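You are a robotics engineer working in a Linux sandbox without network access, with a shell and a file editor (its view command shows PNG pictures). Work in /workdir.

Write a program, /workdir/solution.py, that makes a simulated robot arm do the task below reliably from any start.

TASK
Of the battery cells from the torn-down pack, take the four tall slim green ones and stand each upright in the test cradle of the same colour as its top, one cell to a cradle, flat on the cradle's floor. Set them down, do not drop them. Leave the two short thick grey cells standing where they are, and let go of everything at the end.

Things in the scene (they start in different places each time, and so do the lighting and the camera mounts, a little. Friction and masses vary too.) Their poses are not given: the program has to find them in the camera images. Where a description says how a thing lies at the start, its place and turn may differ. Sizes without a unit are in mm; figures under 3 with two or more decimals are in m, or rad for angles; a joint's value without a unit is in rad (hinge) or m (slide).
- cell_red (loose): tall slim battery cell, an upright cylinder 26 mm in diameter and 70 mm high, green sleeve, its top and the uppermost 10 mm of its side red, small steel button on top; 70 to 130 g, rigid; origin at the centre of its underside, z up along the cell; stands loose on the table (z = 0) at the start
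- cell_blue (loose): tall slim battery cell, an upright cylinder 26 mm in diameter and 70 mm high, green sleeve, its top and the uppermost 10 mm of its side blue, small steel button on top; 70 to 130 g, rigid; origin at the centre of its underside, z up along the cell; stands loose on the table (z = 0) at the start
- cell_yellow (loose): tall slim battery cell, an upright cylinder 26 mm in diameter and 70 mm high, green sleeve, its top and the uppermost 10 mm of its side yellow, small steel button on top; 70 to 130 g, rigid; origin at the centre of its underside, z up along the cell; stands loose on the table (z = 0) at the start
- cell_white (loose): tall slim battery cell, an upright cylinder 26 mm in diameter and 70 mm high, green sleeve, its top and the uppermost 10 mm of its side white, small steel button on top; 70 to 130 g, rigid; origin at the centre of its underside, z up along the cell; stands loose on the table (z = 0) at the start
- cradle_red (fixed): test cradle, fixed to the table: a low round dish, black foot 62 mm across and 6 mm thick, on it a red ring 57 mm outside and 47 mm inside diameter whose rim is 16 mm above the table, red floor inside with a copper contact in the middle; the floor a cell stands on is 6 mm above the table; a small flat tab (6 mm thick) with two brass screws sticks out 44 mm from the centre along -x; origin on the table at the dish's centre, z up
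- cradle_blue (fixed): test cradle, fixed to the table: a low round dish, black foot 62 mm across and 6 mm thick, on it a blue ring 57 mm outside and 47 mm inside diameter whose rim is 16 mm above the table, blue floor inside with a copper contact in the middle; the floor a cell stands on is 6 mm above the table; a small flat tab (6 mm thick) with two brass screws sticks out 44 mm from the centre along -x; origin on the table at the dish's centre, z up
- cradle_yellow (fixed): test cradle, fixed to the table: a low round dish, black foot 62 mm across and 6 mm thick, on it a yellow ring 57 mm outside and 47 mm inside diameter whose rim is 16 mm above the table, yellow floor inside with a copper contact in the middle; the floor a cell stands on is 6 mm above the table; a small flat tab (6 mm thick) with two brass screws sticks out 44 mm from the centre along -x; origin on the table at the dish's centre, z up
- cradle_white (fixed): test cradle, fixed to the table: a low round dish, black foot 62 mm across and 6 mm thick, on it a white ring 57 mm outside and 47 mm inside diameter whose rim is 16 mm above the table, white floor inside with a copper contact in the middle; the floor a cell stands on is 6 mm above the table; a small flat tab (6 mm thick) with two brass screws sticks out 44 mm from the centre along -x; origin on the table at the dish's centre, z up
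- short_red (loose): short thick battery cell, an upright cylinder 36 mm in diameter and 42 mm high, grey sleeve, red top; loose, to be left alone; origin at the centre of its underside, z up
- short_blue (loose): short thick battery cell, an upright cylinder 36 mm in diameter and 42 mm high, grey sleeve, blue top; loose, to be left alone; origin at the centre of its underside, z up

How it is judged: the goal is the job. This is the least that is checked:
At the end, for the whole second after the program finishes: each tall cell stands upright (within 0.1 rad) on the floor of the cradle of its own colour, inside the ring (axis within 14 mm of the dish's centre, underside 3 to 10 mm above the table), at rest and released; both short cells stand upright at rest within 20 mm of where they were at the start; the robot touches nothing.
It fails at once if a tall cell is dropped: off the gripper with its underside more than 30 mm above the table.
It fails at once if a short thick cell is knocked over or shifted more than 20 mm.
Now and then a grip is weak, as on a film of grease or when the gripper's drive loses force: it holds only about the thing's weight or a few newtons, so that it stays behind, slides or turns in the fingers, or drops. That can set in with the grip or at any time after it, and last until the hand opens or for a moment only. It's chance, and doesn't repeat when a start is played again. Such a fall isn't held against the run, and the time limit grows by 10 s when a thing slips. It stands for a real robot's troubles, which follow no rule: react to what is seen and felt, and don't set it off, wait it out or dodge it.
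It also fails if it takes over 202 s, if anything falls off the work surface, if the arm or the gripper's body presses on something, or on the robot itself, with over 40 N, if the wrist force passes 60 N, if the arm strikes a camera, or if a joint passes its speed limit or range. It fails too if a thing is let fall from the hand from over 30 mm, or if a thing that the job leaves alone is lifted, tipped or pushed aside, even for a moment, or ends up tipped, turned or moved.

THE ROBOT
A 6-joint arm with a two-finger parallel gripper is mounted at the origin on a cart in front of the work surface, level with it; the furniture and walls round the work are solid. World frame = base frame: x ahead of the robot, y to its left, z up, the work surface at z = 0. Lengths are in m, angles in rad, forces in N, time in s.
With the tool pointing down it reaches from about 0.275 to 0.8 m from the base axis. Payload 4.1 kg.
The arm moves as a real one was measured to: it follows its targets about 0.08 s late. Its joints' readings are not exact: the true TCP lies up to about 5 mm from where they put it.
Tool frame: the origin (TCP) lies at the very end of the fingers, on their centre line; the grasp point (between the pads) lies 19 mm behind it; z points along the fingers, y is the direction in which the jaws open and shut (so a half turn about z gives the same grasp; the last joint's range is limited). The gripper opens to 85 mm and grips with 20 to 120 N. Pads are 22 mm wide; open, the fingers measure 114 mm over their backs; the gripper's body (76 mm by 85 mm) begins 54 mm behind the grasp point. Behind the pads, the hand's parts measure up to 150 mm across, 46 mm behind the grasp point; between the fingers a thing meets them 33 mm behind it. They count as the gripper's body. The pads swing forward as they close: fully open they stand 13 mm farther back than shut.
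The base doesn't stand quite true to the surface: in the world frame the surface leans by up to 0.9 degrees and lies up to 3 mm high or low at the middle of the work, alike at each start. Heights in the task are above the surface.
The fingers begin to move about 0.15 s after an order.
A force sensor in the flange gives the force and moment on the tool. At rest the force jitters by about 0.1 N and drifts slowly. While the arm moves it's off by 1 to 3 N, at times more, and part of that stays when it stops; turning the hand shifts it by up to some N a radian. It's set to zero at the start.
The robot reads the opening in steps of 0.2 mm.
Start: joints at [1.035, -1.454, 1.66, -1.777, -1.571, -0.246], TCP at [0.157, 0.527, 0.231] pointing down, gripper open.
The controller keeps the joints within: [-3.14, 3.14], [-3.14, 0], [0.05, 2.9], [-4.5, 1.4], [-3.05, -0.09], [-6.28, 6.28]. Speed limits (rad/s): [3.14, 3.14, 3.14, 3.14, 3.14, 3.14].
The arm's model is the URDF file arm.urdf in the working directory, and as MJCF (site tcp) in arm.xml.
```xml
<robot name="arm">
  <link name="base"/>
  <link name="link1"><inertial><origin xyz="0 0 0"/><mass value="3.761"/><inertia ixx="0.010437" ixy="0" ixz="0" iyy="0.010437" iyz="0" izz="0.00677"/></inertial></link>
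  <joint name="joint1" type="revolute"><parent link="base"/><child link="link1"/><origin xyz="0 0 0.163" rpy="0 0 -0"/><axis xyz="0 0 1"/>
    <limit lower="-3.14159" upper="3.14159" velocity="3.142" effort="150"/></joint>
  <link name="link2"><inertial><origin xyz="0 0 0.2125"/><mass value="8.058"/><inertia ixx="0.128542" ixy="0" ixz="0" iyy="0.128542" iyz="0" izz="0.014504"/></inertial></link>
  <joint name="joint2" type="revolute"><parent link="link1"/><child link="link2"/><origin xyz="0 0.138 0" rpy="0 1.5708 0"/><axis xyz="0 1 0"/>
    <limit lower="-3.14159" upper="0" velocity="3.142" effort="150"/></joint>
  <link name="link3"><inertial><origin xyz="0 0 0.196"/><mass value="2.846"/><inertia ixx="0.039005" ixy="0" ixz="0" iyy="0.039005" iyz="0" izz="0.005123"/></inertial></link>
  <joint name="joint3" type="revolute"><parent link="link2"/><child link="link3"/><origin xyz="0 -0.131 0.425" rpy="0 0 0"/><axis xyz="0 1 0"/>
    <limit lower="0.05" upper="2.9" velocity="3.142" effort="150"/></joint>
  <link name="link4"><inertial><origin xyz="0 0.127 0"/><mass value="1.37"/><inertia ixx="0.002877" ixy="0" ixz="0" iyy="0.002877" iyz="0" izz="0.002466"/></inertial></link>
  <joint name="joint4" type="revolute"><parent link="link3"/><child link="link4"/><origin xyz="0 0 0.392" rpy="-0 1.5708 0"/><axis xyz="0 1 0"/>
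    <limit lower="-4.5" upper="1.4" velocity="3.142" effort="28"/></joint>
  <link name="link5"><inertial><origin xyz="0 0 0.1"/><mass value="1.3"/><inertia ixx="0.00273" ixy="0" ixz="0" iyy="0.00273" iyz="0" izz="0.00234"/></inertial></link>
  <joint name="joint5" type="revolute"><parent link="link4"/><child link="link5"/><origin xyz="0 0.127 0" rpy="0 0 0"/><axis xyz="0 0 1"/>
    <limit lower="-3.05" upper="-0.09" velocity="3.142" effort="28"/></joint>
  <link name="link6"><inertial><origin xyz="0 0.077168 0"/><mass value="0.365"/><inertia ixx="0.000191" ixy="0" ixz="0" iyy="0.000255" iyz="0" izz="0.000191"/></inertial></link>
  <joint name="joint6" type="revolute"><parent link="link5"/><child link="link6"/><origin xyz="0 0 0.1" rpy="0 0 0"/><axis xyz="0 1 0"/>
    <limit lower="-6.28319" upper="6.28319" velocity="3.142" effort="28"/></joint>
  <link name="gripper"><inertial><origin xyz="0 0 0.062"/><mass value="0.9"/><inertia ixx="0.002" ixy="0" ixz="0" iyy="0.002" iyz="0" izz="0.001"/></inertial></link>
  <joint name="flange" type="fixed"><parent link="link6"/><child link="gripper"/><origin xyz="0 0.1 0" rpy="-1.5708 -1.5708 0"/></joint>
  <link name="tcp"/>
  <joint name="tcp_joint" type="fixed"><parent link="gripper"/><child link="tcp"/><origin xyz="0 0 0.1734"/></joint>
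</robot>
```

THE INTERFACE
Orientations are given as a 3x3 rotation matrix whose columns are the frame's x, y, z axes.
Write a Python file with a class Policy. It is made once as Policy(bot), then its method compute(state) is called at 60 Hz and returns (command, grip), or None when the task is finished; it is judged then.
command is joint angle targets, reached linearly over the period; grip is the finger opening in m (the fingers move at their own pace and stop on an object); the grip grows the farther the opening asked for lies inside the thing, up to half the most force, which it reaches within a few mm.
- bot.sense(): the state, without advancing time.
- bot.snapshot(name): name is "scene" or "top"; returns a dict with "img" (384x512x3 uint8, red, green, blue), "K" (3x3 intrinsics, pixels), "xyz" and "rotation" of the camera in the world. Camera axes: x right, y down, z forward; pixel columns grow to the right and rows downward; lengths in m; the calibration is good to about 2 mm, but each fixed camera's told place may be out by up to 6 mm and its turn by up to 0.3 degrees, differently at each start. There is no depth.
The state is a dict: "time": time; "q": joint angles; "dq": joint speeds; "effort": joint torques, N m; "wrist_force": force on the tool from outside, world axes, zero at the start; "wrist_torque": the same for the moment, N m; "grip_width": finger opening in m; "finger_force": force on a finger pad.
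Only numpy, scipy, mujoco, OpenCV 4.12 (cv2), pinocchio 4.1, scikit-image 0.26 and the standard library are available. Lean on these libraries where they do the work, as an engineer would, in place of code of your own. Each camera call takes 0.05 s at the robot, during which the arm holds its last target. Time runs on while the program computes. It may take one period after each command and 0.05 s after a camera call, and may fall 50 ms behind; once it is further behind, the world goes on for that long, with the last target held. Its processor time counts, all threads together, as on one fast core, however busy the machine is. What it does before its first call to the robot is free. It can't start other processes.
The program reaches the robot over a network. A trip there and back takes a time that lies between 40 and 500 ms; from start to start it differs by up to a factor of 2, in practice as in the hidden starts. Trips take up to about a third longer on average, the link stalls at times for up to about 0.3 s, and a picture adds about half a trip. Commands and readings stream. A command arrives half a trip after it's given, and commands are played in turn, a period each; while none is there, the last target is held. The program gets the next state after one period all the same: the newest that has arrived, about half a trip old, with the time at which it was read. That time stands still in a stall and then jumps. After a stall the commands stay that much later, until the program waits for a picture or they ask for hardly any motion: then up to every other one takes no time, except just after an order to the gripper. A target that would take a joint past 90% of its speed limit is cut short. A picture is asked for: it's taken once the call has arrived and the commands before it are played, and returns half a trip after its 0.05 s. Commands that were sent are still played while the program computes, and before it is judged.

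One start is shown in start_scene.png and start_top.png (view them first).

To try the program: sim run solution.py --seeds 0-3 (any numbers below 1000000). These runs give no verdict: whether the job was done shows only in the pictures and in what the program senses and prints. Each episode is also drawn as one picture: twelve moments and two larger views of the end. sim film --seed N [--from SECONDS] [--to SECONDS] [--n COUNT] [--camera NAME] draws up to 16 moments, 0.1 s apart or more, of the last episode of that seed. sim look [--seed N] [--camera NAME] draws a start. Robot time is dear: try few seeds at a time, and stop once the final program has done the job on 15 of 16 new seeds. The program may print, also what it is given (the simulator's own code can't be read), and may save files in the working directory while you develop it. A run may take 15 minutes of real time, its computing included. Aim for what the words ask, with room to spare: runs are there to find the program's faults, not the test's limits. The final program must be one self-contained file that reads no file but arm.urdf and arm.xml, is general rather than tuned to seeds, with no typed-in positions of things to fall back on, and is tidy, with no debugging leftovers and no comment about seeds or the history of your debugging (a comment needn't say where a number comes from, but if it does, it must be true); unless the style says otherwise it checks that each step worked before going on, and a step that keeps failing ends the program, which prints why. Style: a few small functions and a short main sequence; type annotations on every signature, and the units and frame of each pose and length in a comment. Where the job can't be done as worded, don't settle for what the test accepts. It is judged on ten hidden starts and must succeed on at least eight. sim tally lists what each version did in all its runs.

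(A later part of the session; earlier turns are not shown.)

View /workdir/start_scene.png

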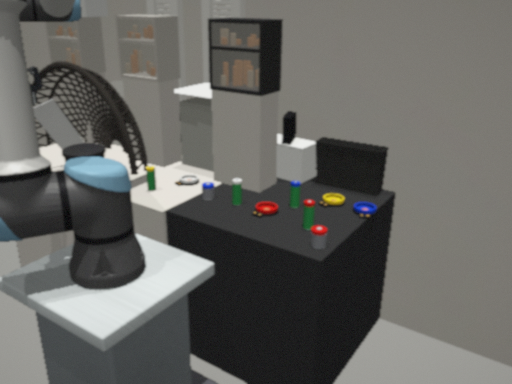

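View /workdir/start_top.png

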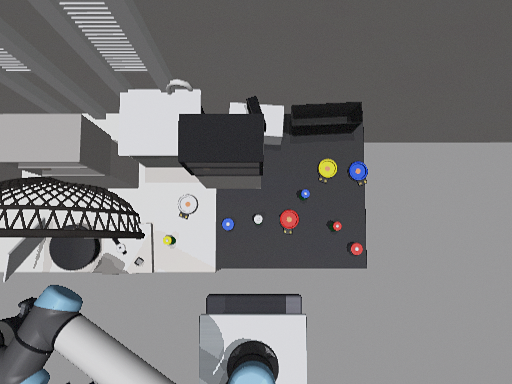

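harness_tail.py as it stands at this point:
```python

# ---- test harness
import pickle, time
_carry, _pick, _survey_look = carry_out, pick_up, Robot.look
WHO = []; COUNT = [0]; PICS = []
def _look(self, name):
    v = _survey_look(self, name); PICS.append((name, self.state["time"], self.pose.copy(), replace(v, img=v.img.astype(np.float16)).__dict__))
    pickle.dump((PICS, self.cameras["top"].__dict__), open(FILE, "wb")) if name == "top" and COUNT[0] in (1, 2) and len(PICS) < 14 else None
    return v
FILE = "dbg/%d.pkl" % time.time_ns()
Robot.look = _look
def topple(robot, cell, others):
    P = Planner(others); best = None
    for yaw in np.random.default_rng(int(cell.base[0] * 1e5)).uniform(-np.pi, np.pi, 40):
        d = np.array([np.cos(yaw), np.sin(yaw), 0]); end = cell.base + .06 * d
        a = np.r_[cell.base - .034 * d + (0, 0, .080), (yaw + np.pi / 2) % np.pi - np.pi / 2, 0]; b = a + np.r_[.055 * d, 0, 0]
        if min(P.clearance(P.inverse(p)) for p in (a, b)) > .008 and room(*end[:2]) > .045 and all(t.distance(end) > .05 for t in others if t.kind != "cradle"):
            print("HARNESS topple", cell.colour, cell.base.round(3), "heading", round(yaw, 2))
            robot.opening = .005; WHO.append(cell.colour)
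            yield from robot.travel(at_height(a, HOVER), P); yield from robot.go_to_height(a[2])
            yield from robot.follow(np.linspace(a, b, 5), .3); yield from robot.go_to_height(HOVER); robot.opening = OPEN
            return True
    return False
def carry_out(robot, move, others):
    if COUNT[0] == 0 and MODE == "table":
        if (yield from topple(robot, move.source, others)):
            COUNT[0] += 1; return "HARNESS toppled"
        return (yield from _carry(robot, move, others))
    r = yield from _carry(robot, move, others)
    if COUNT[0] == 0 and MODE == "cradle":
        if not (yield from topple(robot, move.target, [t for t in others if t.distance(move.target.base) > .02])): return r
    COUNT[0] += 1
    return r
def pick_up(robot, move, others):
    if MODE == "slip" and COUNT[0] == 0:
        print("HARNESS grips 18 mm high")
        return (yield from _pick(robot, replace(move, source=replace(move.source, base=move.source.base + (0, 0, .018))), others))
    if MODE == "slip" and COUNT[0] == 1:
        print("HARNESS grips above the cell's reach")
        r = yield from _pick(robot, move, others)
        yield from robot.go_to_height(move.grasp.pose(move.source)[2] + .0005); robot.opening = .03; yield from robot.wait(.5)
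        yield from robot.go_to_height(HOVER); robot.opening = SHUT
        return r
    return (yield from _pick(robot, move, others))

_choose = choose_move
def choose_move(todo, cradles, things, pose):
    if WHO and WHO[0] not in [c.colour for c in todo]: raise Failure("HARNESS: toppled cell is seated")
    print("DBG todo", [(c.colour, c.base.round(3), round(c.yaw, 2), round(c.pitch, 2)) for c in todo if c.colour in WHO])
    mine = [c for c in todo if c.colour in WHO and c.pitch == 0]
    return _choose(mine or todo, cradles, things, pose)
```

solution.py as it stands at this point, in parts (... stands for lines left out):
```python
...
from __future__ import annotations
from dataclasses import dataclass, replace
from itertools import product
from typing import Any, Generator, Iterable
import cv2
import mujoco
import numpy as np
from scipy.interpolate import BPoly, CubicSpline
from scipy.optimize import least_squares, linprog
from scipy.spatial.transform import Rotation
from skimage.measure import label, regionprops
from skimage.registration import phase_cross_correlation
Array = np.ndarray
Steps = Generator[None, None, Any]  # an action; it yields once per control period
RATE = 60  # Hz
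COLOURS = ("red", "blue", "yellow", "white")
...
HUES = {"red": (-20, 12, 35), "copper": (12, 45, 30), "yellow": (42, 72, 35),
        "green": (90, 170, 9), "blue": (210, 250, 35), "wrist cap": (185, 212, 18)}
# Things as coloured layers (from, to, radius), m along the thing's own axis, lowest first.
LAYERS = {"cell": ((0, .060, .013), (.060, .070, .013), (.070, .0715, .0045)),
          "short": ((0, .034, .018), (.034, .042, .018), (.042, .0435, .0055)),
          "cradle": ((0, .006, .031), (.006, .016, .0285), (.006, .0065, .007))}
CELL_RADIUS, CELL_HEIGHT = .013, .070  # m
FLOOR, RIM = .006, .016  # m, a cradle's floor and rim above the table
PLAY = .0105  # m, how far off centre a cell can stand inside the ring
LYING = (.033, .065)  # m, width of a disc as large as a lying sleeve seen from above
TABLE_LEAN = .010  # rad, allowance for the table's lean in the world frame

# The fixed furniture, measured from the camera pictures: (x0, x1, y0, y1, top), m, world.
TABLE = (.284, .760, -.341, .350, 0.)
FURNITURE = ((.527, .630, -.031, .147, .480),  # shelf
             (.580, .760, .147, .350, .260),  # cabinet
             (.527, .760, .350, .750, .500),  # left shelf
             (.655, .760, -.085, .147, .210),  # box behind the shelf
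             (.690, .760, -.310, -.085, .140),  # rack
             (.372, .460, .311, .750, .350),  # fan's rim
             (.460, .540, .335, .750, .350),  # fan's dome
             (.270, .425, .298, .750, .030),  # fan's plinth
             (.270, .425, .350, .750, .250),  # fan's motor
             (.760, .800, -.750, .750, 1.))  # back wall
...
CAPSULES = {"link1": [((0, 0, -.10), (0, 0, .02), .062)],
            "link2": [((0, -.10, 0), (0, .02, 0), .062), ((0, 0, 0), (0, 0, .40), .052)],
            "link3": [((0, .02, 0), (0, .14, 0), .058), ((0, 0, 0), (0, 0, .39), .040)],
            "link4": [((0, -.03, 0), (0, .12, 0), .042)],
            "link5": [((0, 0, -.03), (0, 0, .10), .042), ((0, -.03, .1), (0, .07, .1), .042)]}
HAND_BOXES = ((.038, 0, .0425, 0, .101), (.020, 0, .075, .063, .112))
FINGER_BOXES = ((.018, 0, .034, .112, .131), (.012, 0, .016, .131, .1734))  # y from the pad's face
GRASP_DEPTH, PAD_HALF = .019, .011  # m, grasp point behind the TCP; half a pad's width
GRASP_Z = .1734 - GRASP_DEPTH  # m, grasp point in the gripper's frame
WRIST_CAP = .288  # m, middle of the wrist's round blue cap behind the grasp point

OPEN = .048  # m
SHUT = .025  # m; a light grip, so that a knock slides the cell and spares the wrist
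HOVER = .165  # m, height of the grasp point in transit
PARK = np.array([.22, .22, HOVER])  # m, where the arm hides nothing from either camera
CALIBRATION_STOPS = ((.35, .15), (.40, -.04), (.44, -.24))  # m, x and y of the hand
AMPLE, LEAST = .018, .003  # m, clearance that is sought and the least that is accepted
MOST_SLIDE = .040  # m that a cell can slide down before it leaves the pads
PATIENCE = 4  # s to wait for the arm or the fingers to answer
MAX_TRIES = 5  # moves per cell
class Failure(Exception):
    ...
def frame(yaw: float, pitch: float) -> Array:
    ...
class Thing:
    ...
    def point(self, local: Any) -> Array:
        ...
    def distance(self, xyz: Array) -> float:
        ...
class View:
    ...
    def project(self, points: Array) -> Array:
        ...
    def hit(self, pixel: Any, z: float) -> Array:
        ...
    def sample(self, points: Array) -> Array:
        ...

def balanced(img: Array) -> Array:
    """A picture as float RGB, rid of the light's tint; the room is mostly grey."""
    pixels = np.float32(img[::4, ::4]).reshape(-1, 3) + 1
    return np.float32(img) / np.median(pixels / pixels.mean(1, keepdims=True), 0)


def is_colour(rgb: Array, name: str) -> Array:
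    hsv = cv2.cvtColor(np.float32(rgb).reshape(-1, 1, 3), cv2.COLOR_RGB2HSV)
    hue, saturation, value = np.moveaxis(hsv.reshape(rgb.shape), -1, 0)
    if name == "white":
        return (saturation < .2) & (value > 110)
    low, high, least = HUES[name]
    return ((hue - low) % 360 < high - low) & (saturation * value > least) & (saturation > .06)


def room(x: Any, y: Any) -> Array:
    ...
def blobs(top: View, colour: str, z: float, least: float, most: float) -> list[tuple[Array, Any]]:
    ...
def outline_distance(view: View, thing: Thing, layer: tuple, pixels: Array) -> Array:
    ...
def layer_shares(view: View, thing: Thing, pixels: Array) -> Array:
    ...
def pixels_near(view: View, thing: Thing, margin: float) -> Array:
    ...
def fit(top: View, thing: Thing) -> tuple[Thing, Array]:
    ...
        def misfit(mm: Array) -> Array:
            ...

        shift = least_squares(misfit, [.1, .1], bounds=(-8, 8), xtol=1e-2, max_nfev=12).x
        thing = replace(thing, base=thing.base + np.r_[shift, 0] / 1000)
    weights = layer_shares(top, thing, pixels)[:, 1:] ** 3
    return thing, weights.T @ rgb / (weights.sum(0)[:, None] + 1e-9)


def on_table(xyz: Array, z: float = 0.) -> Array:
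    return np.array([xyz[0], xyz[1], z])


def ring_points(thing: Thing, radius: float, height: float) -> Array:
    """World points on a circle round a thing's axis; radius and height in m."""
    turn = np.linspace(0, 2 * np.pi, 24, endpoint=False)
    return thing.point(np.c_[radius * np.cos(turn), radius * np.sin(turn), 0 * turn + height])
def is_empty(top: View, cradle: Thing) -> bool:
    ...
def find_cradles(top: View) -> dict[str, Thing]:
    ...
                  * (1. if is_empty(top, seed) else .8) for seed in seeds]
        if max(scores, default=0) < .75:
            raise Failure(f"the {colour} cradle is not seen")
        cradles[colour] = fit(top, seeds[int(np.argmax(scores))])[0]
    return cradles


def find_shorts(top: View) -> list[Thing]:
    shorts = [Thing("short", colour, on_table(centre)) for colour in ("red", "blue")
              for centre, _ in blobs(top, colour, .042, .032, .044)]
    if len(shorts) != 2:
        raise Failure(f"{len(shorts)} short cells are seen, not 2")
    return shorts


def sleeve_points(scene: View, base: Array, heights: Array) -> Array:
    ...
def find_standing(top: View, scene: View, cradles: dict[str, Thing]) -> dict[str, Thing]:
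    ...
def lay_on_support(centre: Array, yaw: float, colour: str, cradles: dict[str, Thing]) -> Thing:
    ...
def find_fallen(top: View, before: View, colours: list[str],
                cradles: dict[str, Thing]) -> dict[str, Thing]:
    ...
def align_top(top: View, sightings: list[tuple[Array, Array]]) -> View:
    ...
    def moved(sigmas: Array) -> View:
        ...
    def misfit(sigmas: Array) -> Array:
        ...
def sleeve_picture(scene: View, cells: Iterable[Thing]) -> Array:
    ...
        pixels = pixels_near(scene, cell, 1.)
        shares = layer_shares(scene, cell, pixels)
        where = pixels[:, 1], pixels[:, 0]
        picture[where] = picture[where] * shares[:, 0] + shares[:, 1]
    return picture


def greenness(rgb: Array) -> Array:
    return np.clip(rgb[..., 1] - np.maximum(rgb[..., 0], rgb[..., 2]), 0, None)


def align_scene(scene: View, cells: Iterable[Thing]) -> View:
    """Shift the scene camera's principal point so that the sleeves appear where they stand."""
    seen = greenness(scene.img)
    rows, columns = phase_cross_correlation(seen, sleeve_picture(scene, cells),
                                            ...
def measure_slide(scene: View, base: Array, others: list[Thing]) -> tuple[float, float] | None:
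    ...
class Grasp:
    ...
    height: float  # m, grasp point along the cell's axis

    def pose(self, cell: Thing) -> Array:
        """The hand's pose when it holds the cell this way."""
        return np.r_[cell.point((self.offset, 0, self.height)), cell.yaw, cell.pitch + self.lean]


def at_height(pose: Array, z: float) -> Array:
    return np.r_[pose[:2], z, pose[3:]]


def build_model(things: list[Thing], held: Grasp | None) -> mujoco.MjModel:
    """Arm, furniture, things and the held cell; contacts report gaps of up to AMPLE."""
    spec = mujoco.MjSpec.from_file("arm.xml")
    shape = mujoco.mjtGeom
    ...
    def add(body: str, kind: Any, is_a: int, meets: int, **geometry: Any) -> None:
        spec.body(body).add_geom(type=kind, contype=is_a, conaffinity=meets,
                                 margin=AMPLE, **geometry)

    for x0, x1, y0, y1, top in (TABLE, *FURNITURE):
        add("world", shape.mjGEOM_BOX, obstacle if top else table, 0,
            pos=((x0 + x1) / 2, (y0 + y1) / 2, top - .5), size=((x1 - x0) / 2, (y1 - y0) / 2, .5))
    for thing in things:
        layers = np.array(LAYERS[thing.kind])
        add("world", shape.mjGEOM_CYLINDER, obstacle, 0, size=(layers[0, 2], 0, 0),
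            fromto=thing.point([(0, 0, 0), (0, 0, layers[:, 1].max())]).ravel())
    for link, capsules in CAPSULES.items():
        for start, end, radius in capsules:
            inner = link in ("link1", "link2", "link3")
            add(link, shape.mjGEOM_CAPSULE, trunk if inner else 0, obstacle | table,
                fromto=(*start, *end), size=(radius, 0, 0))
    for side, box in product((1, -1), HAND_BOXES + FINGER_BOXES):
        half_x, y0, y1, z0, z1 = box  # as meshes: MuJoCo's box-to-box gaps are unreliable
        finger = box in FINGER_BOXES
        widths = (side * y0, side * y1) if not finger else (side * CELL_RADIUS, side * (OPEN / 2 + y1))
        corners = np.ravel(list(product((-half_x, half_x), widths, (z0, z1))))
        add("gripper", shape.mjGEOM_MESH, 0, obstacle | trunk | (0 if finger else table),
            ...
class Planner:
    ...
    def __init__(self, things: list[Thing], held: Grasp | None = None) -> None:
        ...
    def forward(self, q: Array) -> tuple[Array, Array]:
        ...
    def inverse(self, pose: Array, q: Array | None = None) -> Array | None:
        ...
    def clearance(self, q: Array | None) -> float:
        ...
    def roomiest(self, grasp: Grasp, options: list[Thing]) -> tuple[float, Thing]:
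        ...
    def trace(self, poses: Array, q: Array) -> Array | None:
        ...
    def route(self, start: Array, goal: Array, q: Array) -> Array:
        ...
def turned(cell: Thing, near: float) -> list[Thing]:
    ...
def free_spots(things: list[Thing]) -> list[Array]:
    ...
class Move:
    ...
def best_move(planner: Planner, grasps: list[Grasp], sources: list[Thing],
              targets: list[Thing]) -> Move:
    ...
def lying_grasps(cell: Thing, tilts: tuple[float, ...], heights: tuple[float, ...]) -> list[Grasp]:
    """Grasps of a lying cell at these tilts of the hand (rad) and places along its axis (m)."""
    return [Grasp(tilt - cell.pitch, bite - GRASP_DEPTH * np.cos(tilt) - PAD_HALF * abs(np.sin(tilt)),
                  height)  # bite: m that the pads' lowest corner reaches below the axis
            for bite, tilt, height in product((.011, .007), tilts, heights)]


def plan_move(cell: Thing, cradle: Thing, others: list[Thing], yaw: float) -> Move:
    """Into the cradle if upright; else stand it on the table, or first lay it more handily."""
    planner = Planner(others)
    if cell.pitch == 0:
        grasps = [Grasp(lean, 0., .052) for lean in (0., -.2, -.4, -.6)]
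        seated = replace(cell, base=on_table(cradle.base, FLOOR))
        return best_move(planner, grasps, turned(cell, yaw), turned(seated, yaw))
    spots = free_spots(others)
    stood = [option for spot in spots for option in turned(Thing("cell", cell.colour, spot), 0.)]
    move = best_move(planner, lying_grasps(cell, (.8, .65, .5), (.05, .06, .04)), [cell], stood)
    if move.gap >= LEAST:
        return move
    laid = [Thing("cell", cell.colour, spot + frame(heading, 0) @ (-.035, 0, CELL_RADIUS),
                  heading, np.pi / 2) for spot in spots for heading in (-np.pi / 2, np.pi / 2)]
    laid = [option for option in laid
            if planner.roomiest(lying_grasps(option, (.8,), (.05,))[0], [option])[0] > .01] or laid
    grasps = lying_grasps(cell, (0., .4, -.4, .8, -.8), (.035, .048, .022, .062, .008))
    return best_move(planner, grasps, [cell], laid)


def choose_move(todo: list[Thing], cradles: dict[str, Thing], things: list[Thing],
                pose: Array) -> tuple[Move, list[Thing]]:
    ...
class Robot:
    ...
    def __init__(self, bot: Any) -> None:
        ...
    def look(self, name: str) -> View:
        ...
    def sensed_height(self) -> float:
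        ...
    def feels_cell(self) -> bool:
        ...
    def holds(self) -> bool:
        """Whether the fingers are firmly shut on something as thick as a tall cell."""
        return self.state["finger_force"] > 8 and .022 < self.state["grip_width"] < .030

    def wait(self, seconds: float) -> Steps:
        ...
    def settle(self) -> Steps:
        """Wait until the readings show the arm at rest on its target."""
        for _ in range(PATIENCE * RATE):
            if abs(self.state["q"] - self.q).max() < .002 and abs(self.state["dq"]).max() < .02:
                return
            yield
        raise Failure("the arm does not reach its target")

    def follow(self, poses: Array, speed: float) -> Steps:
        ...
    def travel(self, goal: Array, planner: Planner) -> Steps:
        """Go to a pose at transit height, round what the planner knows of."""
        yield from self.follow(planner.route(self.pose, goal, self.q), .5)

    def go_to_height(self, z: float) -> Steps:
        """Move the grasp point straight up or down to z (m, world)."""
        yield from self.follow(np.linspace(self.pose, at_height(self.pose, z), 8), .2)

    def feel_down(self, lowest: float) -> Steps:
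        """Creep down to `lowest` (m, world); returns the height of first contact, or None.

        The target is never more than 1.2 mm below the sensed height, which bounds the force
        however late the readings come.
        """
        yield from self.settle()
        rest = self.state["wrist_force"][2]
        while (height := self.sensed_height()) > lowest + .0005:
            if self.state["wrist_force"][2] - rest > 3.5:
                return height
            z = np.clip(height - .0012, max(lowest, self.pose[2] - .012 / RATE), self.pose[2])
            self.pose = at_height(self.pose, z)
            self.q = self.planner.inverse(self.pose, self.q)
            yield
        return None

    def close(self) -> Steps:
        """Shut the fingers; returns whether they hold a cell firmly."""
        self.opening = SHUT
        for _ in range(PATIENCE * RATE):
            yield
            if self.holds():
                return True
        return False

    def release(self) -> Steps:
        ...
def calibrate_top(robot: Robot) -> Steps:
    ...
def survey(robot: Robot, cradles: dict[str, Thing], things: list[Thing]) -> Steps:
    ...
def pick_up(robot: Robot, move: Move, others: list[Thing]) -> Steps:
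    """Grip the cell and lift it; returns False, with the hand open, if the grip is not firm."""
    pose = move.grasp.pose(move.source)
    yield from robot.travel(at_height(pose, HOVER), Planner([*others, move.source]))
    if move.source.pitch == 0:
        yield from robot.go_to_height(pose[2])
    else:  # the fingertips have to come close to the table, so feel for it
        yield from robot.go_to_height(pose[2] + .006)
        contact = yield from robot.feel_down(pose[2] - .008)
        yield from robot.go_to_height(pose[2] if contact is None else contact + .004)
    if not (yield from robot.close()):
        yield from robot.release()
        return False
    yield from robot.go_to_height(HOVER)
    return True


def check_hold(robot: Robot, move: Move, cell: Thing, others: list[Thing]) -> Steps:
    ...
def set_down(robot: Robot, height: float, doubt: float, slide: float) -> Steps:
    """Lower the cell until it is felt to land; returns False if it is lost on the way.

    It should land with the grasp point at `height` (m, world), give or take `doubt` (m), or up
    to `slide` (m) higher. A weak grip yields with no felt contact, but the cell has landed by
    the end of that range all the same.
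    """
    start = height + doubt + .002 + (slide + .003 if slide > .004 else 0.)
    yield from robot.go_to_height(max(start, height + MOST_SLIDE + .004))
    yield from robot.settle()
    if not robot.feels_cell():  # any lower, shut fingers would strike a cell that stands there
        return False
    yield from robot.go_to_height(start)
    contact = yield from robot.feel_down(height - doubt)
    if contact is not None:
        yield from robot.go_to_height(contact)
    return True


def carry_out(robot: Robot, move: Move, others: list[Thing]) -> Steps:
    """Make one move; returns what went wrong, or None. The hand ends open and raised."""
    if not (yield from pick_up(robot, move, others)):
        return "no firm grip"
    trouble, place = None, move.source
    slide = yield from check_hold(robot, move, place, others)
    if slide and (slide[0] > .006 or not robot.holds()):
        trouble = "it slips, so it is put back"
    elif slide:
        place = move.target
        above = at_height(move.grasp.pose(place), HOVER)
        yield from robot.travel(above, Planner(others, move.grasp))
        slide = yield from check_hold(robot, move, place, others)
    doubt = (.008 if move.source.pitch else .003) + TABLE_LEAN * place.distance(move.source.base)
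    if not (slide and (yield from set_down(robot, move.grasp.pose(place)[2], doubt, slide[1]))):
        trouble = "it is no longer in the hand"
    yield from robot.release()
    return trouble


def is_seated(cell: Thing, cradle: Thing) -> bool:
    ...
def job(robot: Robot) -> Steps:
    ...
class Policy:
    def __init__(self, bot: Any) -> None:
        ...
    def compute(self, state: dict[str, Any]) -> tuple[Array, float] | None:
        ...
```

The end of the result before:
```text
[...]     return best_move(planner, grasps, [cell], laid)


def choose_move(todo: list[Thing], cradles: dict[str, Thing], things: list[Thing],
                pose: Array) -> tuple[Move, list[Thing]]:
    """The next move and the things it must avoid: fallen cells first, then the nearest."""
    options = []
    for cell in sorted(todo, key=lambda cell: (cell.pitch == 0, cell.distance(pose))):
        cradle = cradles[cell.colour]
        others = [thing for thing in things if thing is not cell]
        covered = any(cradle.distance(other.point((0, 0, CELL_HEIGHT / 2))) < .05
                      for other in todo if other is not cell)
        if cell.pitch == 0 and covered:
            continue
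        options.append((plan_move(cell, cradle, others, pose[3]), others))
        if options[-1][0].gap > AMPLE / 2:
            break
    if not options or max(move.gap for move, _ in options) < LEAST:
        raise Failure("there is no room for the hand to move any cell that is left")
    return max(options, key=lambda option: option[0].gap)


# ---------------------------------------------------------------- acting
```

```bash
cd /workdir; python - <<'E'
s=open('solution.py').read()
def rep(a,b):
    global s
    assert s.count(a)==1,(s.count(a),a); s=s.replace(a,b)
a=s.index("    def feel_down("); b=s.index("    def close(")
s=s[:a]+'''    def feel_down(self, start: float, lowest: float) -> Steps:
        """Go down to `start`, then creep on to `lowest` (m, world, grasp point).

        Returns the height of first contact, or None. The target is never more than 1.2 mm
        below the sensed height, which bounds the force however late the readings come.
        """
        yield from self.settle()
        unloaded = self.state["wrist_force"][2]  # N
        yield from self.go_to_height(start)
        yield from self.settle()
        if self.state["wrist_force"][2] - unloaded < 10:  # not touching yet: drop the drift
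            unloaded = self.state["wrist_force"][2]
        while (height := self.sensed_height()) > lowest:
            if self.state["wrist_force"][2] - unloaded > 3.5:
                return height
            z = max(height - .0012, lowest - .001, self.pose[2] - .012 / RATE)
            self.pose = at_height(self.pose, min(z, self.pose[2]))
            self.q = self.planner.inverse(self.pose, self.q)
            yield
        return None

'''+s[b:]
rep('''abs(self.state["q"] - self.q).max() < .002''','''abs(self.state["q"] - self.q).max() < .012''')
rep('''at rest on its target."""''','''at rest at its target, or pressing just short."""''')
rep('''        yield from robot.go_to_height(pose[2] + .006)
        contact = yield from robot.feel_down(pose[2] - .008)
''','''        contact = yield from robot.feel_down(pose[2] + .006, pose[2] - .008)
''')
rep('''    yield from robot.go_to_height(start)
    contact = yield from robot.feel_down(height - doubt)
''','''    contact = yield from robot.feel_down(start, height - doubt)
''')
rep('''        widths = (side * y0, side * y1) if not finger else (side * CELL_RADIUS, side * (OPEN / 2 + y1))
        corners = np.ravel(list(product((-half_x, half_x), widths, (z0, z1))))
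''','''        if finger:  # all that it sweeps between open and shut
            y0, y1 = y0 + CELL_RADIUS, y1 + OPEN / 2
        corners = np.ravel(list(product((-half_x, half_x), (side * y0, side * y1), (z0, z1))))
''')
a=s.index("    return [Grasp(tilt - cell.pitch"); b=s.index("def plan_move(")
s=s[:a]+'''    grasps = []
    for bite, tilt, height in product((.011, .007), tilts, heights):  # bite: m below the axis
        corner = GRASP_DEPTH * np.cos(tilt) + PAD_HALF * abs(np.sin(tilt))  # m, pads' lowest point
        grasps.append(Grasp(tilt - cell.pitch, bite - corner, height))
    return grasps


'''+s[b:]
rep('''def on_table(xyz: Array, z: float = 0.) -> Array:
''','''def on_table(xyz: Array, z: float = 0.) -> Array:
    """A world position (m) moved to the height z."""
''')
rep('''def at_height(pose: Array, z: float) -> Array:
''','''def at_height(pose: Array, z: float) -> Array:
    """A pose with its grasp point moved to the height z (m, world)."""
''')
rep('''def find_shorts(top: View) -> list[Thing]:
''','''def find_shorts(top: View) -> list[Thing]:
    """The two short cells, told by tops 32 to 44 mm across."""
''')
rep('''def greenness(rgb: Array) -> Array:
''','''def greenness(rgb: Array) -> Array:
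    """By how much (of 255) green exceeds the other two channels."""
''')
rep('''def is_colour(rgb: Array, name: str) -> Array:
''','''def is_colour(rgb: Array, name: str) -> Array:
    """Which RGB values are white, or of a colour in HUES."""
''')
rep("        grasps = [Grasp(lean, 0., .052) for lean in (0., -.2, -.4, -.6)]\n","        grasps = [Grasp(lean, 0., .052) for lean in (0., -.2, -.4, -.6)]  # lean off furniture\n")
rep("    doubt = (.008 if move.source.pitch else .003) + TABLE_LEAN * place.distance(move.source.base)\n","    doubt = .008 if move.source.pitch else .003  # m, of the cell's height in the hand\n    doubt += TABLE_LEAN * place.distance(move.source.base)\n")
rep("LYING = (.033, .065)  # m, width of a disc as large as a lying sleeve seen from above","LYING = (.033, .065)  # m, least and most width of a disc with a lying sleeve's area")
open('solution.py','w').write(s)
s=open('harness_tail.py').read()
s=s.replace("    mine = [c for c in todo if c.colour in WHO and c.pitch == 0]","    mine = [c for c in todo if c.colour in WHO and c.pitch == 0] if WHO else [c for c in todo if c.colour == 'white']")
s+='''
_set, _feel = set_down, Robot.feel_down
def feel(self, start, lowest):
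    c = yield from _feel(self, start, lowest); print("DBG feel", round(start, 4), round(lowest, 4), c and round(c, 4), self.state["wrist_force"].round(1), self.state["time"]); return c
Robot.feel_down = feel
if MODE == "late":
    _check = check_hold
    def pick_up(robot, move, others):
        return (yield from _pick(robot, replace(move, source=replace(move.source, base=move.source.base + (0, 0, .016))), others))
    def check_hold(*a):
        yield from _check(*a); WHO.append("white"); return (0., 0.)
'''
open('harness_tail.py','w').write(s)
E
awk 'length>100' solution.py; for m in table late; do (cat solution.py; echo "MODE='$m'"; cat harness_tail.py) > h_$m.py; done; rm -f dbg/*
sim run h_table.py --seeds 5 | cut -c1-200; sim run h_table.py --seeds 12 | cut -c1-200;  sim run h_late.py --seeds 2 | cut -c1-200
```

```text
seed 5: ran (138.99 s, 1.09 s of it while the program computed)
  peaks (forces smoothed over 0.04 s; joint_speed as a share of its limit): {'wrist_N': 28.25, 'joint_speed': 0.5}
  printed:
    DBG todo []
    DBG feel 0.067 0.051 0.0558 [ 3.7 -1.2  2.8] 25.5667
    white cell: set down
    DBG todo []
    DBG feel 0.0676 0.0504 0.0559 [ 0.3 -0.4  2.7] 46.7333
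    blue cell: set down
    DBG todo []
    HARNESS topple red [ 0.427 -0.121  0.   ] heading -1.09
    red cell: HARNESS toppled
    DBG todo [('red', array([ 0.436, -0.137,  0.013]), -1.12, np.float64(1.57))]
    DBG feel 0.0298 0.0158 0.0203 [ 0.6 -1.4  5.3] 69.5833
    DBG feel 0.0343 0.0152 0.0246 [-1.3 -3.7  3.3] 83.475
    red cell: set down
    DBG todo [('red', array([ 0.383, -0.15 ,  0.013]), 1.58, np.float64(1.57))]
    DBG feel 0.0291 0.0151 0.0194 [-1.8  4.3  0.2] 101.25
    DBG feel 0.0603 0.0417 0.0541 [-1.4 -6.   3. ] 112.15
    red cell: set down
    DBG todo [('red', array([ 0.383, -0.117,  0.   ]), 0.0, 0.0)]
    DBG feel 0.0651 0.0529 0.0577 [ 3.6 -1.4  3.2] 131.7
    red cell: set down
    Stopped: HARNESS: toppled cell is seated
seed 5 drawn, picture: /workdir/pics/film_41_5.png
1 run
seed 12: ran (45.43 s, 0.48 s of it while the program computed)
  peaks (forces smoothed over 0.04 s; joint_speed as a share of its limit): {'wrist_N': 14.39, 'joint_speed': 0.48}
  printed:
    DBG todo []
    HARNESS topple white [0.47  0.203 0.   ] heading 0.05
    white cell: HARNESS toppled
    DBG todo [('white', array([0.518, 0.207, 0.   ]), 0.0, 0.0)]
    DBG feel 0.1095 0.0505 0.0554 [0.1 1.9 2.8] 39.25
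    white cell: set down
    Stopped: HARNESS: toppled cell is seated
seed 12 drawn, picture: /workdir/pics/film_42_12.png
1 run
seed 2: ran (27.41 s, 0.33 s of it while the program computed)
  peaks (forces smoothed over 0.04 s; joint_speed as a share of its limit): {'wrist_N': 54.98, 'joint_speed': 0.39}
  printed:
    DBG todo []
    DBG feel 0.0639 0.0541 0.0677 [-7.7  8.  54.7] 20.4417
    white cell: set down
    Stopped: HARNESS: toppled cell is seated
seed 2 drawn, picture: /workdir/pics/film_43_2.png
1 run
```

```bash
cd /workdir; python - <<'E'
s=open('solution.py').read()
s=s.replace("SHUT = .025  #","SHUT = .0253  #").replace('''["finger_force"] > 8''','''["finger_force"] > 6''')
open('solution.py','w').write(s)
s=open('harness_tail.py').read()
s=s.replace('''self.state["wrist_force"].round(1),''','''self.state["wrist_force"].round(1), round(self.state["finger_force"], 1),''')
s+='''
if MODE == "lay":
    def carry_out(robot, move, others):
        if not WHO:
            P = Planner(others); g = Grasp(-.8, -.010, .05)
            T = [Thing("cell", "white", np.array([x, y, 0]) + frame(h, 0) @ (-.035, 0, .013), h, np.pi / 2) for x in (.33, .36) for y in (.16, .19) for h in (-1.9, -1.2, 1.2, 1.9)]
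            T = [t for t in T if all(o.distance(t.point((0, 0, z))) > .046 for o in others for z in (0, .035, .07))]
            move = best_move(P, [g], turned(move.source, 0), T); WHO.append("white")
            print("HARNESS lays", move.target.base.round(3), move.target.yaw, move.gap); assert move.gap > .004
        COUNT[0] += 1
        return (yield from _carry(robot, move, others))
'''
open('harness_tail.py','w').write(s)
E
for m in lay late; do (cat solution.py; echo "MODE='$m'"; cat harness_tail.py) > h_$m.py; done; rm -f dbg/*
sim run h_late.py --seeds 2 | cut -c1-200; sim run h_lay.py --seeds 0 | cut -c1-200; sim run h_lay.py --seeds 115 | cut -c1-200; ls dbg
```

```text
seed 2: ran (27.41 s, 0.33 s of it while the program computed)
  peaks (forces smoothed over 0.04 s; joint_speed as a share of its limit): {'wrist_N': 38.46, 'joint_speed': 0.39}
  printed:
    DBG todo []
    DBG feel 0.0639 0.0541 0.0664 [-5.3  6.3 38.1] 17.7 20.4417
    white cell: set down
    Stopped: HARNESS: toppled cell is seated
seed 2 drawn, picture: /workdir/pics/film_44_2.png
1 run
seed 0: ran (76.11 s, 0.95 s of it while the program computed)
  peaks (forces smoothed over 0.04 s; joint_speed as a share of its limit): {'wrist_N': 48.81, 'joint_speed': 0.48}
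  printed:
    DBG todo []
    HARNESS lays [0.341 0.193 0.013] -1.9 0.018
    DBG feel 0.0308 0.0172 0.0275 [ -3.5 -14.2  -1.1] 10.2 23.575
    white cell: set down
    DBG todo [('white', array([0.34 , 0.192, 0.013]), -1.91, np.float64(1.57))]
    DBG feel 0.0291 0.0151 0.0208 [ -4.1 -14.6  -0.8] 2.0 37.85
    DBG feel 0.0624 0.0396 0.0524 [ -2.8 -14.1   8.9] 11.1 50.2917
    white cell: set down
    DBG todo [('white', array([ 0.384, -0.039,  0.   ]), 0.0, 0.0)]
    DBG feel 0.0657 0.0523 0.0581 [ 5.2 -4.8  4.3] 14.5 68.9167
    white cell: set down
    Stopped: HARNESS: toppled cell is seated
seed 0 drawn, picture: /workdir/pics/film_45_0.png
1 run
seed 115: ran (65.13 s, 0.62 s of it while the program computed)
  peaks (forces smoothed over 0.04 s; joint_speed as a share of its limit): {'wrist_N': 32.12, 'joint_speed': 0.49}
  printed:
    DBG todo []
    HARNESS lays [0.317 0.193 0.013] -1.2 0.011021311290426786
    DBG feel 0.0293 0.0187 0.0266 [ 5.7 -2.7  3.7] 10.7 22.7083
    white cell: set down
    DBG todo [('white', array([0.321, 0.188, 0.013]), -1.21, np.float64(1.57))]
    DBG feel 0.0291 0.0151 0.021 [ 5.  -2.1  4.5] 2.4 34.4833
    DBG feel 0.0611 0.0409 0.0548 [3.  4.7 1.4] 11.1 44.2333
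    white cell: set down
    DBG todo [('white', array([0.36 , 0.084, 0.   ]), 0.0, 0.0)]
    DBG feel 0.0641 0.0539 0.0578 [0.7 2.6 3.1] 14.5 59.3167
    white cell: set down
    Stopped: HARNESS: toppled cell is seated
seed 115 drawn, picture: /workdir/pics/film_46_115.png
1 run
1799216233888972830.pkl
1799216257832221496.pkl
1799216318266304961.pkl
```

```bash
cd /workdir; cat >> harness_tail.py <<'E'
_compute = Policy.compute; TRACE = []
def compute(self, st):
    TRACE.append([st["time"], *st["wrist_force"], st["finger_force"], st["grip_width"], self.robot.pose[2], self.robot.sensed_height()])
    r = _compute(self, st)
    if r is None or st["time"] > 56: np.save("trace.npy", TRACE); return None
    return r
Policy.compute = compute
E
(cat solution.py; echo "MODE='lay'"; cat harness_tail.py) > h_lay.py; sim run h_lay.py --seeds 0 | cut -c1-200; python -c "
import numpy as np
np.set_printoptions(precision=4,suppress=True,linewidth=200)
T=np.load('trace.npy'); print(T[T[:,3]>8][::5])"
```

```text
seed 0: ran (57.75 s, 0.76 s of it while the program computed)
  peaks (forces smoothed over 0.04 s; joint_speed as a share of its limit): {'wrist_N': 48.59, 'joint_speed': 0.48}
  printed:
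    DBG todo []
    HARNESS lays [0.341 0.193 0.013] -1.9 0.018
    DBG feel 0.0308 0.0172 0.0275 [ -3.5 -13.8  -1.5] 10.1 23.5417
    white cell: set down
    DBG todo [('white', array([0.34 , 0.192, 0.013]), -1.9, np.float64(1.57))]
    DBG feel 0.0291 0.0151 0.0209 [ -3.8 -14.2  -1.2] 1.9 37.8333
    DBG feel 0.0624 0.0396 0.0525 [ -2.8 -14.1   8.9] 11.1 50.2833
    white cell: set down
    DBG todo [('white', array([ 0.384, -0.039,  0.   ]), 0.0, 0.0)]
seed 0 drawn, picture: /workdir/pics/film_47_0.png
1 run
[[ 23.9     -5.7401 -14.9398   8.2926  10.7932   0.0255   0.0275   0.0274]
 [ 23.975   -7.6824 -16.0244  16.2215  11.3517   0.0255   0.0275   0.0272]
 [ 24.025   -8.1533 -15.8809  19.3691  11.5639   0.0255   0.0275   0.0271]
 [ 24.0583  -7.9921 -16.1157  18.8749  11.5364   0.0255   0.0275   0.0271]
 [ 24.0583  -7.9921 -16.1157  18.8749  11.5364   0.0255   0.0275   0.0271]
 [ 38.      -9.014  -17.0621   9.2879   7.2162   0.0479   0.0197   0.0207]
 [ 38.0833 -12.129  -18.41    14.3778   9.715    0.0479   0.0197   0.0206]
 [ 38.1583 -16.52   -21.4129  23.1268  14.2474   0.0479   0.0249   0.0204]
 [ 38.2667 -22.1858 -24.8123  33.9578  19.6611   0.0479   0.0249   0.0203]
 [ 38.35   -23.9294 -25.6083  37.0346  21.1486   0.0479   0.0249   0.0202]
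 [ 38.4167 -11.005  -18.3657  10.3277   7.8294   0.0479   0.0249   0.0204]
 [ 50.3083  -3.0847 -14.0977   9.0019  11.1049   0.0255   0.0513   0.0525]
 [ 50.4167  -3.474  -13.8162  10.2858  11.1909   0.0255   0.0513   0.0524]
 [ 50.5     -3.8523 -13.7184  12.6359  11.2955   0.0255   0.0513   0.0524]
 [ 50.575   -4.1847 -13.1172  15.4641  11.507    0.0255   0.0525   0.0524]
 [ 50.6583  -5.3514 -11.8924  22.235   11.9924   0.0255   0.0525   0.0522]
 [ 50.7167  -6.0029 -11.8633  23.8811  12.1237   0.0255   0.0525   0.0522]
 [ 50.7333  -6.178  -11.9584  24.3449  12.1254   0.0255   0.0525   0.0522]
 [ 50.8917  -4.5461 -13.6064  17.5386  11.6314   0.0255   0.0525   0.0522]]
```

```bash
cd /workdir; python - <<'E'
s=open('solution.py').read()
def rep(a,b):
    global s
    assert s.count(a)==1,(s.count(a),a); s=s.replace(a,b)
rep('''        Returns the height of first contact, or None. The target is never more than 1.2 mm
        below the sensed height, which bounds the force however late the readings come.
        """
''','''        Returns the height of first contact, or None. The target leads the sensed height by
        about a millimetre, which bounds the force however late the readings come.
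        """
        lead = .0012 * min(1., np.hypot(*self.pose[:2]) / .52) ** 2  # m; stiffer near the base
''')
rep("max(height - .0012,","max(height - lead,")
open('solution.py','w').write(s)
E
(cat solution.py; echo "MODE='lay'"; cat harness_tail.py | sed 's/> 56/> 62/') > h_lay.py; sim run h_lay.py --seeds 0 | cut -c1-200; OMP_NUM_THREADS=1 python t7.py; sim run solution.py --seeds 1000-1007 | grep -v "set down\|printed"
```

```text
seed 0: ran (63.76 s, 0.56 s of it while the program computed)
  peaks (forces smoothed over 0.04 s; joint_speed as a share of its limit): {'wrist_N': 21.08, 'joint_speed': 0.48}
  printed:
    DBG todo []
    HARNESS lays [0.341 0.193 0.013] -1.9 0.018
    DBG feel 0.0308 0.0172 0.0275 [ -3.7 -13.9  -2. ] 10.1 25.3
    white cell: set down
    DBG todo [('white', array([0.34 , 0.192, 0.013]), -1.9, np.float64(1.57))]
    DBG feel 0.0291 0.0151 0.0209 [ -3.7 -13.6  -2. ] 1.8 43.875
    DBG feel 0.0624 0.0396 0.052 [ -3.  -13.5   8.1] 11.1 59.7
    white cell: set down
seed 0 drawn, picture: /workdir/pics/film_48_0.png
1 run
seed 1000: ran (78.51 s, 0.68 s of it while the program computed)
  peaks (forces smoothed over 0.04 s; joint_speed as a share of its limit): {'wrist_N': 16.78, 'joint_speed': 0.47}
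    All four cells stand in their cradles; mm off centre: red 1.9, blue 0.3, yellow 0.9, white 2.9
seed 1001: ran (76.33 s, 0.6 s of it while the program computed)
  peaks (forces smoothed over 0.04 s; joint_speed as a share of its limit): {'wrist_N': 14.01, 'joint_speed': 0.47}
    All four cells stand in their cradles; mm off centre: red 1.5, blue 2.1, yellow 1.2, white 1.3
seed 1002: ran (72.84 s, 0.57 s of it while the program computed)
  peaks (forces smoothed over 0.04 s; joint_speed as a share of its limit): {'wrist_N': 14.18, 'joint_speed': 0.48}
    All four cells stand in their cradles; mm off centre: red 1.2, blue 0.4, yellow 1.7, white 3.1
seed 1003: ran (84.29 s, 0.68 s of it while the program computed)
  peaks (forces smoothed over 0.04 s; joint_speed as a share of its limit): {'wrist_N': 14.13, 'joint_speed': 0.43}
    All four cells stand in their cradles; mm off centre: red 1.1, blue 0.9, yellow 0.7, white 2.3
seed 1004: ran (90.91 s, 0.65 s of it while the program computed)
  peaks (forces smoothed over 0.04 s; joint_speed as a share of its limit): {'wrist_N': 15.25, 'joint_speed': 0.47}
    All four cells stand in their cradles; mm off centre: red 1.2, blue 1.1, yellow 0.9, white 1.8
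seed 1005: ran (90.78 s, 0.84 s of it while the program computed)
  peaks (forces smoothed over 0.04 s; joint_speed as a share of its limit): {'wrist_N': 15.27, 'joint_speed': 0.46}
    All four cells stand in their cradles; mm off centre: red 0.8, blue 1.0, yellow 0.7, white 1.2
seed 1006: ran (88.61 s, 0.63 s of it while the program computed)
  peaks (forces smoothed over 0.04 s; joint_speed as a share of its limit): {'wrist_N': 15.93, 'joint_speed': 0.46}
    All four cells stand in their cradles; mm off centre: red 0.9, blue 0.8, yellow 1.9, white 0.7
seed 1007: ran (77.23 s, 0.72 s of it while the program computed)
  peaks (forces smoothed over 0.04 s; joint_speed as a share of its limit): {'wrist_N': 15.11, 'joint_speed': 0.48}
    All four cells stand in their cradles; mm off centre: red 1.5, blue 0.6, yellow 1.2, white 2.1
seed 1000 drawn, picture: /workdir/pics/film_56_1000.png
seed 1001 drawn, picture: /workdir/pics/film_56_1001.png
seed 1002 drawn, picture: /workdir/pics/film_56_1002.png
seed 1003 drawn, picture: /workdir/pics/film_56_1003.png
seed 1004 drawn, picture: /workdir/pics/film_56_1004.png
seed 1005 drawn, picture: /workdir/pics/film_56_1005.png
seed 1006 drawn, picture: /workdir/pics/film_56_1006.png
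seed 1007 drawn, picture: /workdir/pics/film_56_1007.png
8 run
```

```bash
cd /workdir; sim run solution.py --seeds 1008-1015 | grep -v "set down\|printed\|drawn"; sim tally | tail -4; python - <<'E'
import cv2,glob,numpy as np
ims=[]
for s in range(1000,1016):
    im=cv2.imread(sorted(glob.glob(f'pics/film_*_{s}.png'))[-1])
    a=np.hstack([im[815:995,170:450],im[830:1010,750:1080]]); a=(255*(a/255.)**.75).astype(np.uint8); cv2.putText(a,str(s),(5,170),0,.5,(0,0,255)); ims.append(a)
ims+= [ims[0]*0]*2
cv2.imwrite('m.png',np.vstack([np.hstack(ims[i:i+3]) for i in range(0,18,3)]))
E
```

View /workdir/m.png

```text
seed 1008: ran (81.66 s, 0.62 s of it while the program computed)
  peaks (forces smoothed over 0.04 s; joint_speed as a share of its limit): {'wrist_N': 16.21, 'joint_speed': 0.47}
    All four cells stand in their cradles; mm off centre: red 1.6, blue 1.4, yellow 0.7, white 0.8
seed 1009: ran (74.62 s, 0.63 s of it while the program computed)
  peaks (forces smoothed over 0.04 s; joint_speed as a share of its limit): {'wrist_N': 15.72, 'joint_speed': 0.48}
    All four cells stand in their cradles; mm off centre: red 1.9, blue 0.3, yellow 1.8, white 1.0
seed 1010: ran (84.18 s, 0.72 s of it while the program computed)
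  peaks (forces smoothed over 0.04 s; joint_speed as a share of its limit): {'wrist_N': 13.6, 'joint_speed': 0.48}
    All four cells stand in their cradles; mm off centre: red 1.6, blue 2.9, yellow 4.8, white 1.6
seed 1011: ran (76.51 s, 0.79 s of it while the program computed)
  peaks (forces smoothed over 0.04 s; joint_speed as a share of its limit): {'wrist_N': 14.18, 'joint_speed': 0.47}
    All four cells stand in their cradles; mm off centre: red 1.6, blue 1.5, yellow 1.3, white 1.1
seed 1012: ran (90.42 s, 0.67 s of it while the program computed)
  peaks (forces smoothed over 0.04 s; joint_speed as a share of its limit): {'wrist_N': 13.9, 'joint_speed': 0.47}
    All four cells stand in their cradles; mm off centre: red 1.4, blue 1.5, yellow 2.4, white 1.7
seed 1013: ran (80.3 s, 0.68 s of it while the program computed)
  peaks (forces smoothed over 0.04 s; joint_speed as a share of its limit): {'wrist_N': 15.67, 'joint_speed': 0.47}
    All four cells stand in their cradles; mm off centre: red 1.4, blue 1.0, yellow 2.9, white 2.8
seed 1014: ran (75.48 s, 0.68 s of it while the program computed)
  peaks (forces smoothed over 0.04 s; joint_speed as a share of its limit): {'wrist_N': 14.02, 'joint_speed': 0.46}
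    All four cells stand in their cradles; mm off centre: red 0.6, blue 0.6, yellow 1.0, white 2.8
seed 1015: ran (82.69 s, 0.74 s of it while the program computed)
  peaks (forces smoothed over 0.04 s; joint_speed as a share of its limit): {'wrist_N': 15.32, 'joint_speed': 0.46}
    All four cells stand in their cradles; mm off centre: red 0.8, blue 1.3, yellow 1.9, white 1.2
8 run
version 15, h_lay.py: 2 runs, on seeds 0,115; peak wrist force 49 N, highest fall 0 mm, largest shift of a thing to be left alone 0 mm
version 16, h_lay.py: 1 runs, on seeds 0; peak wrist force 49 N, highest fall 0 mm, largest shift of a thing to be left alone 0 mm
version 17, h_lay.py: 1 runs, on seeds 0; peak wrist force 21 N, highest fall 0 mm, largest shift of a thing to be left alone 0 mm
version 18, solution.py as it stands: 16 runs, on seeds 1000-1015; peak wrist force 17 N, highest fall 0 mm, largest shift of a thing to be left alone 0 mm
```

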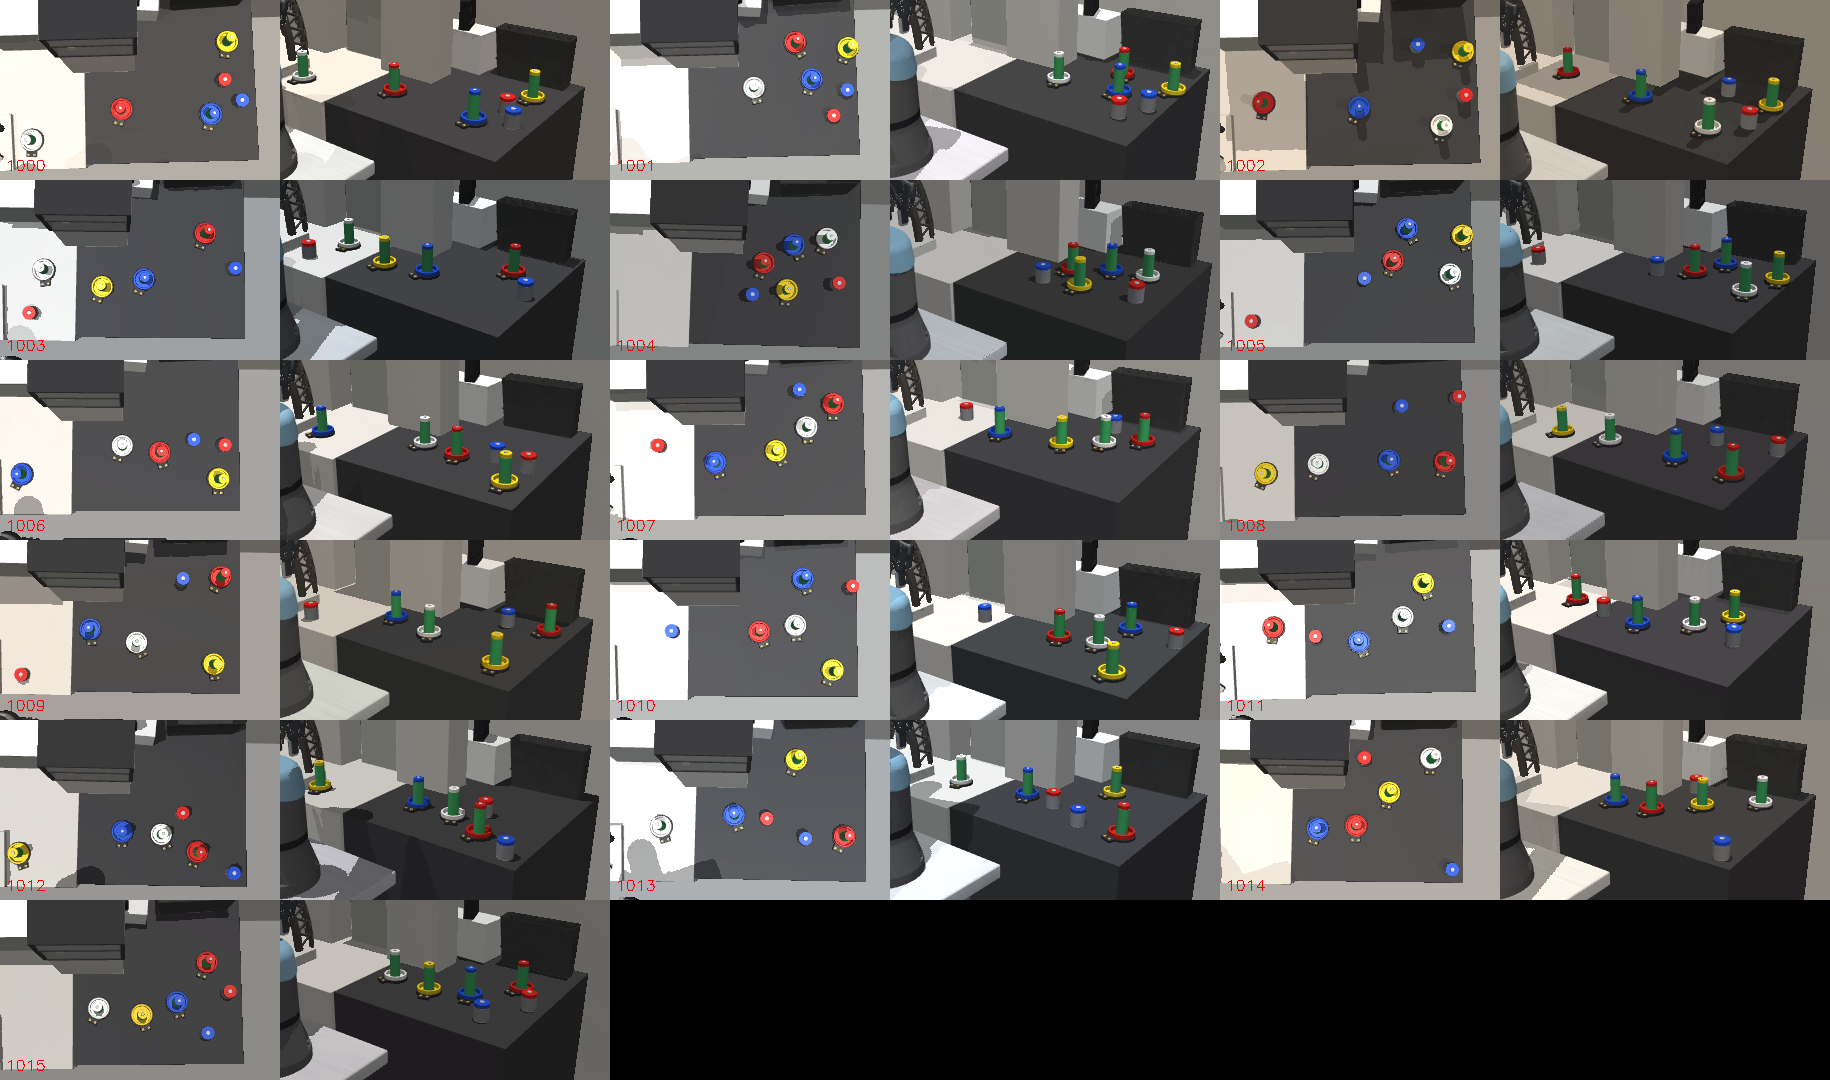

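```bash
cd /workdir; mkdir -p /tmp/scratch; mv cap cap.py dbg looks exp1.* h_*.py harness_tail.py sol2.py t[0-9]*.py tri.py vis.py layouts.pkl trace.npy a.png b.png m.png z.png __pycache__ /tmp/scratch 2>/dev/null; grep -nci "DBG\|harness" solution.py; wc -l solution.py; ls; sim tally | tail -1
```

```text
0
847 solution.py
arm.urdf
arm.xml
pics
solution.py
start_scene.png
start_top.png
version 18, solution.py as it stands: 16 runs, on seeds 1000-1015; peak wrist force 17 N, highest fall 0 mm, largest shift of a thing to be left alone 0 mm
```

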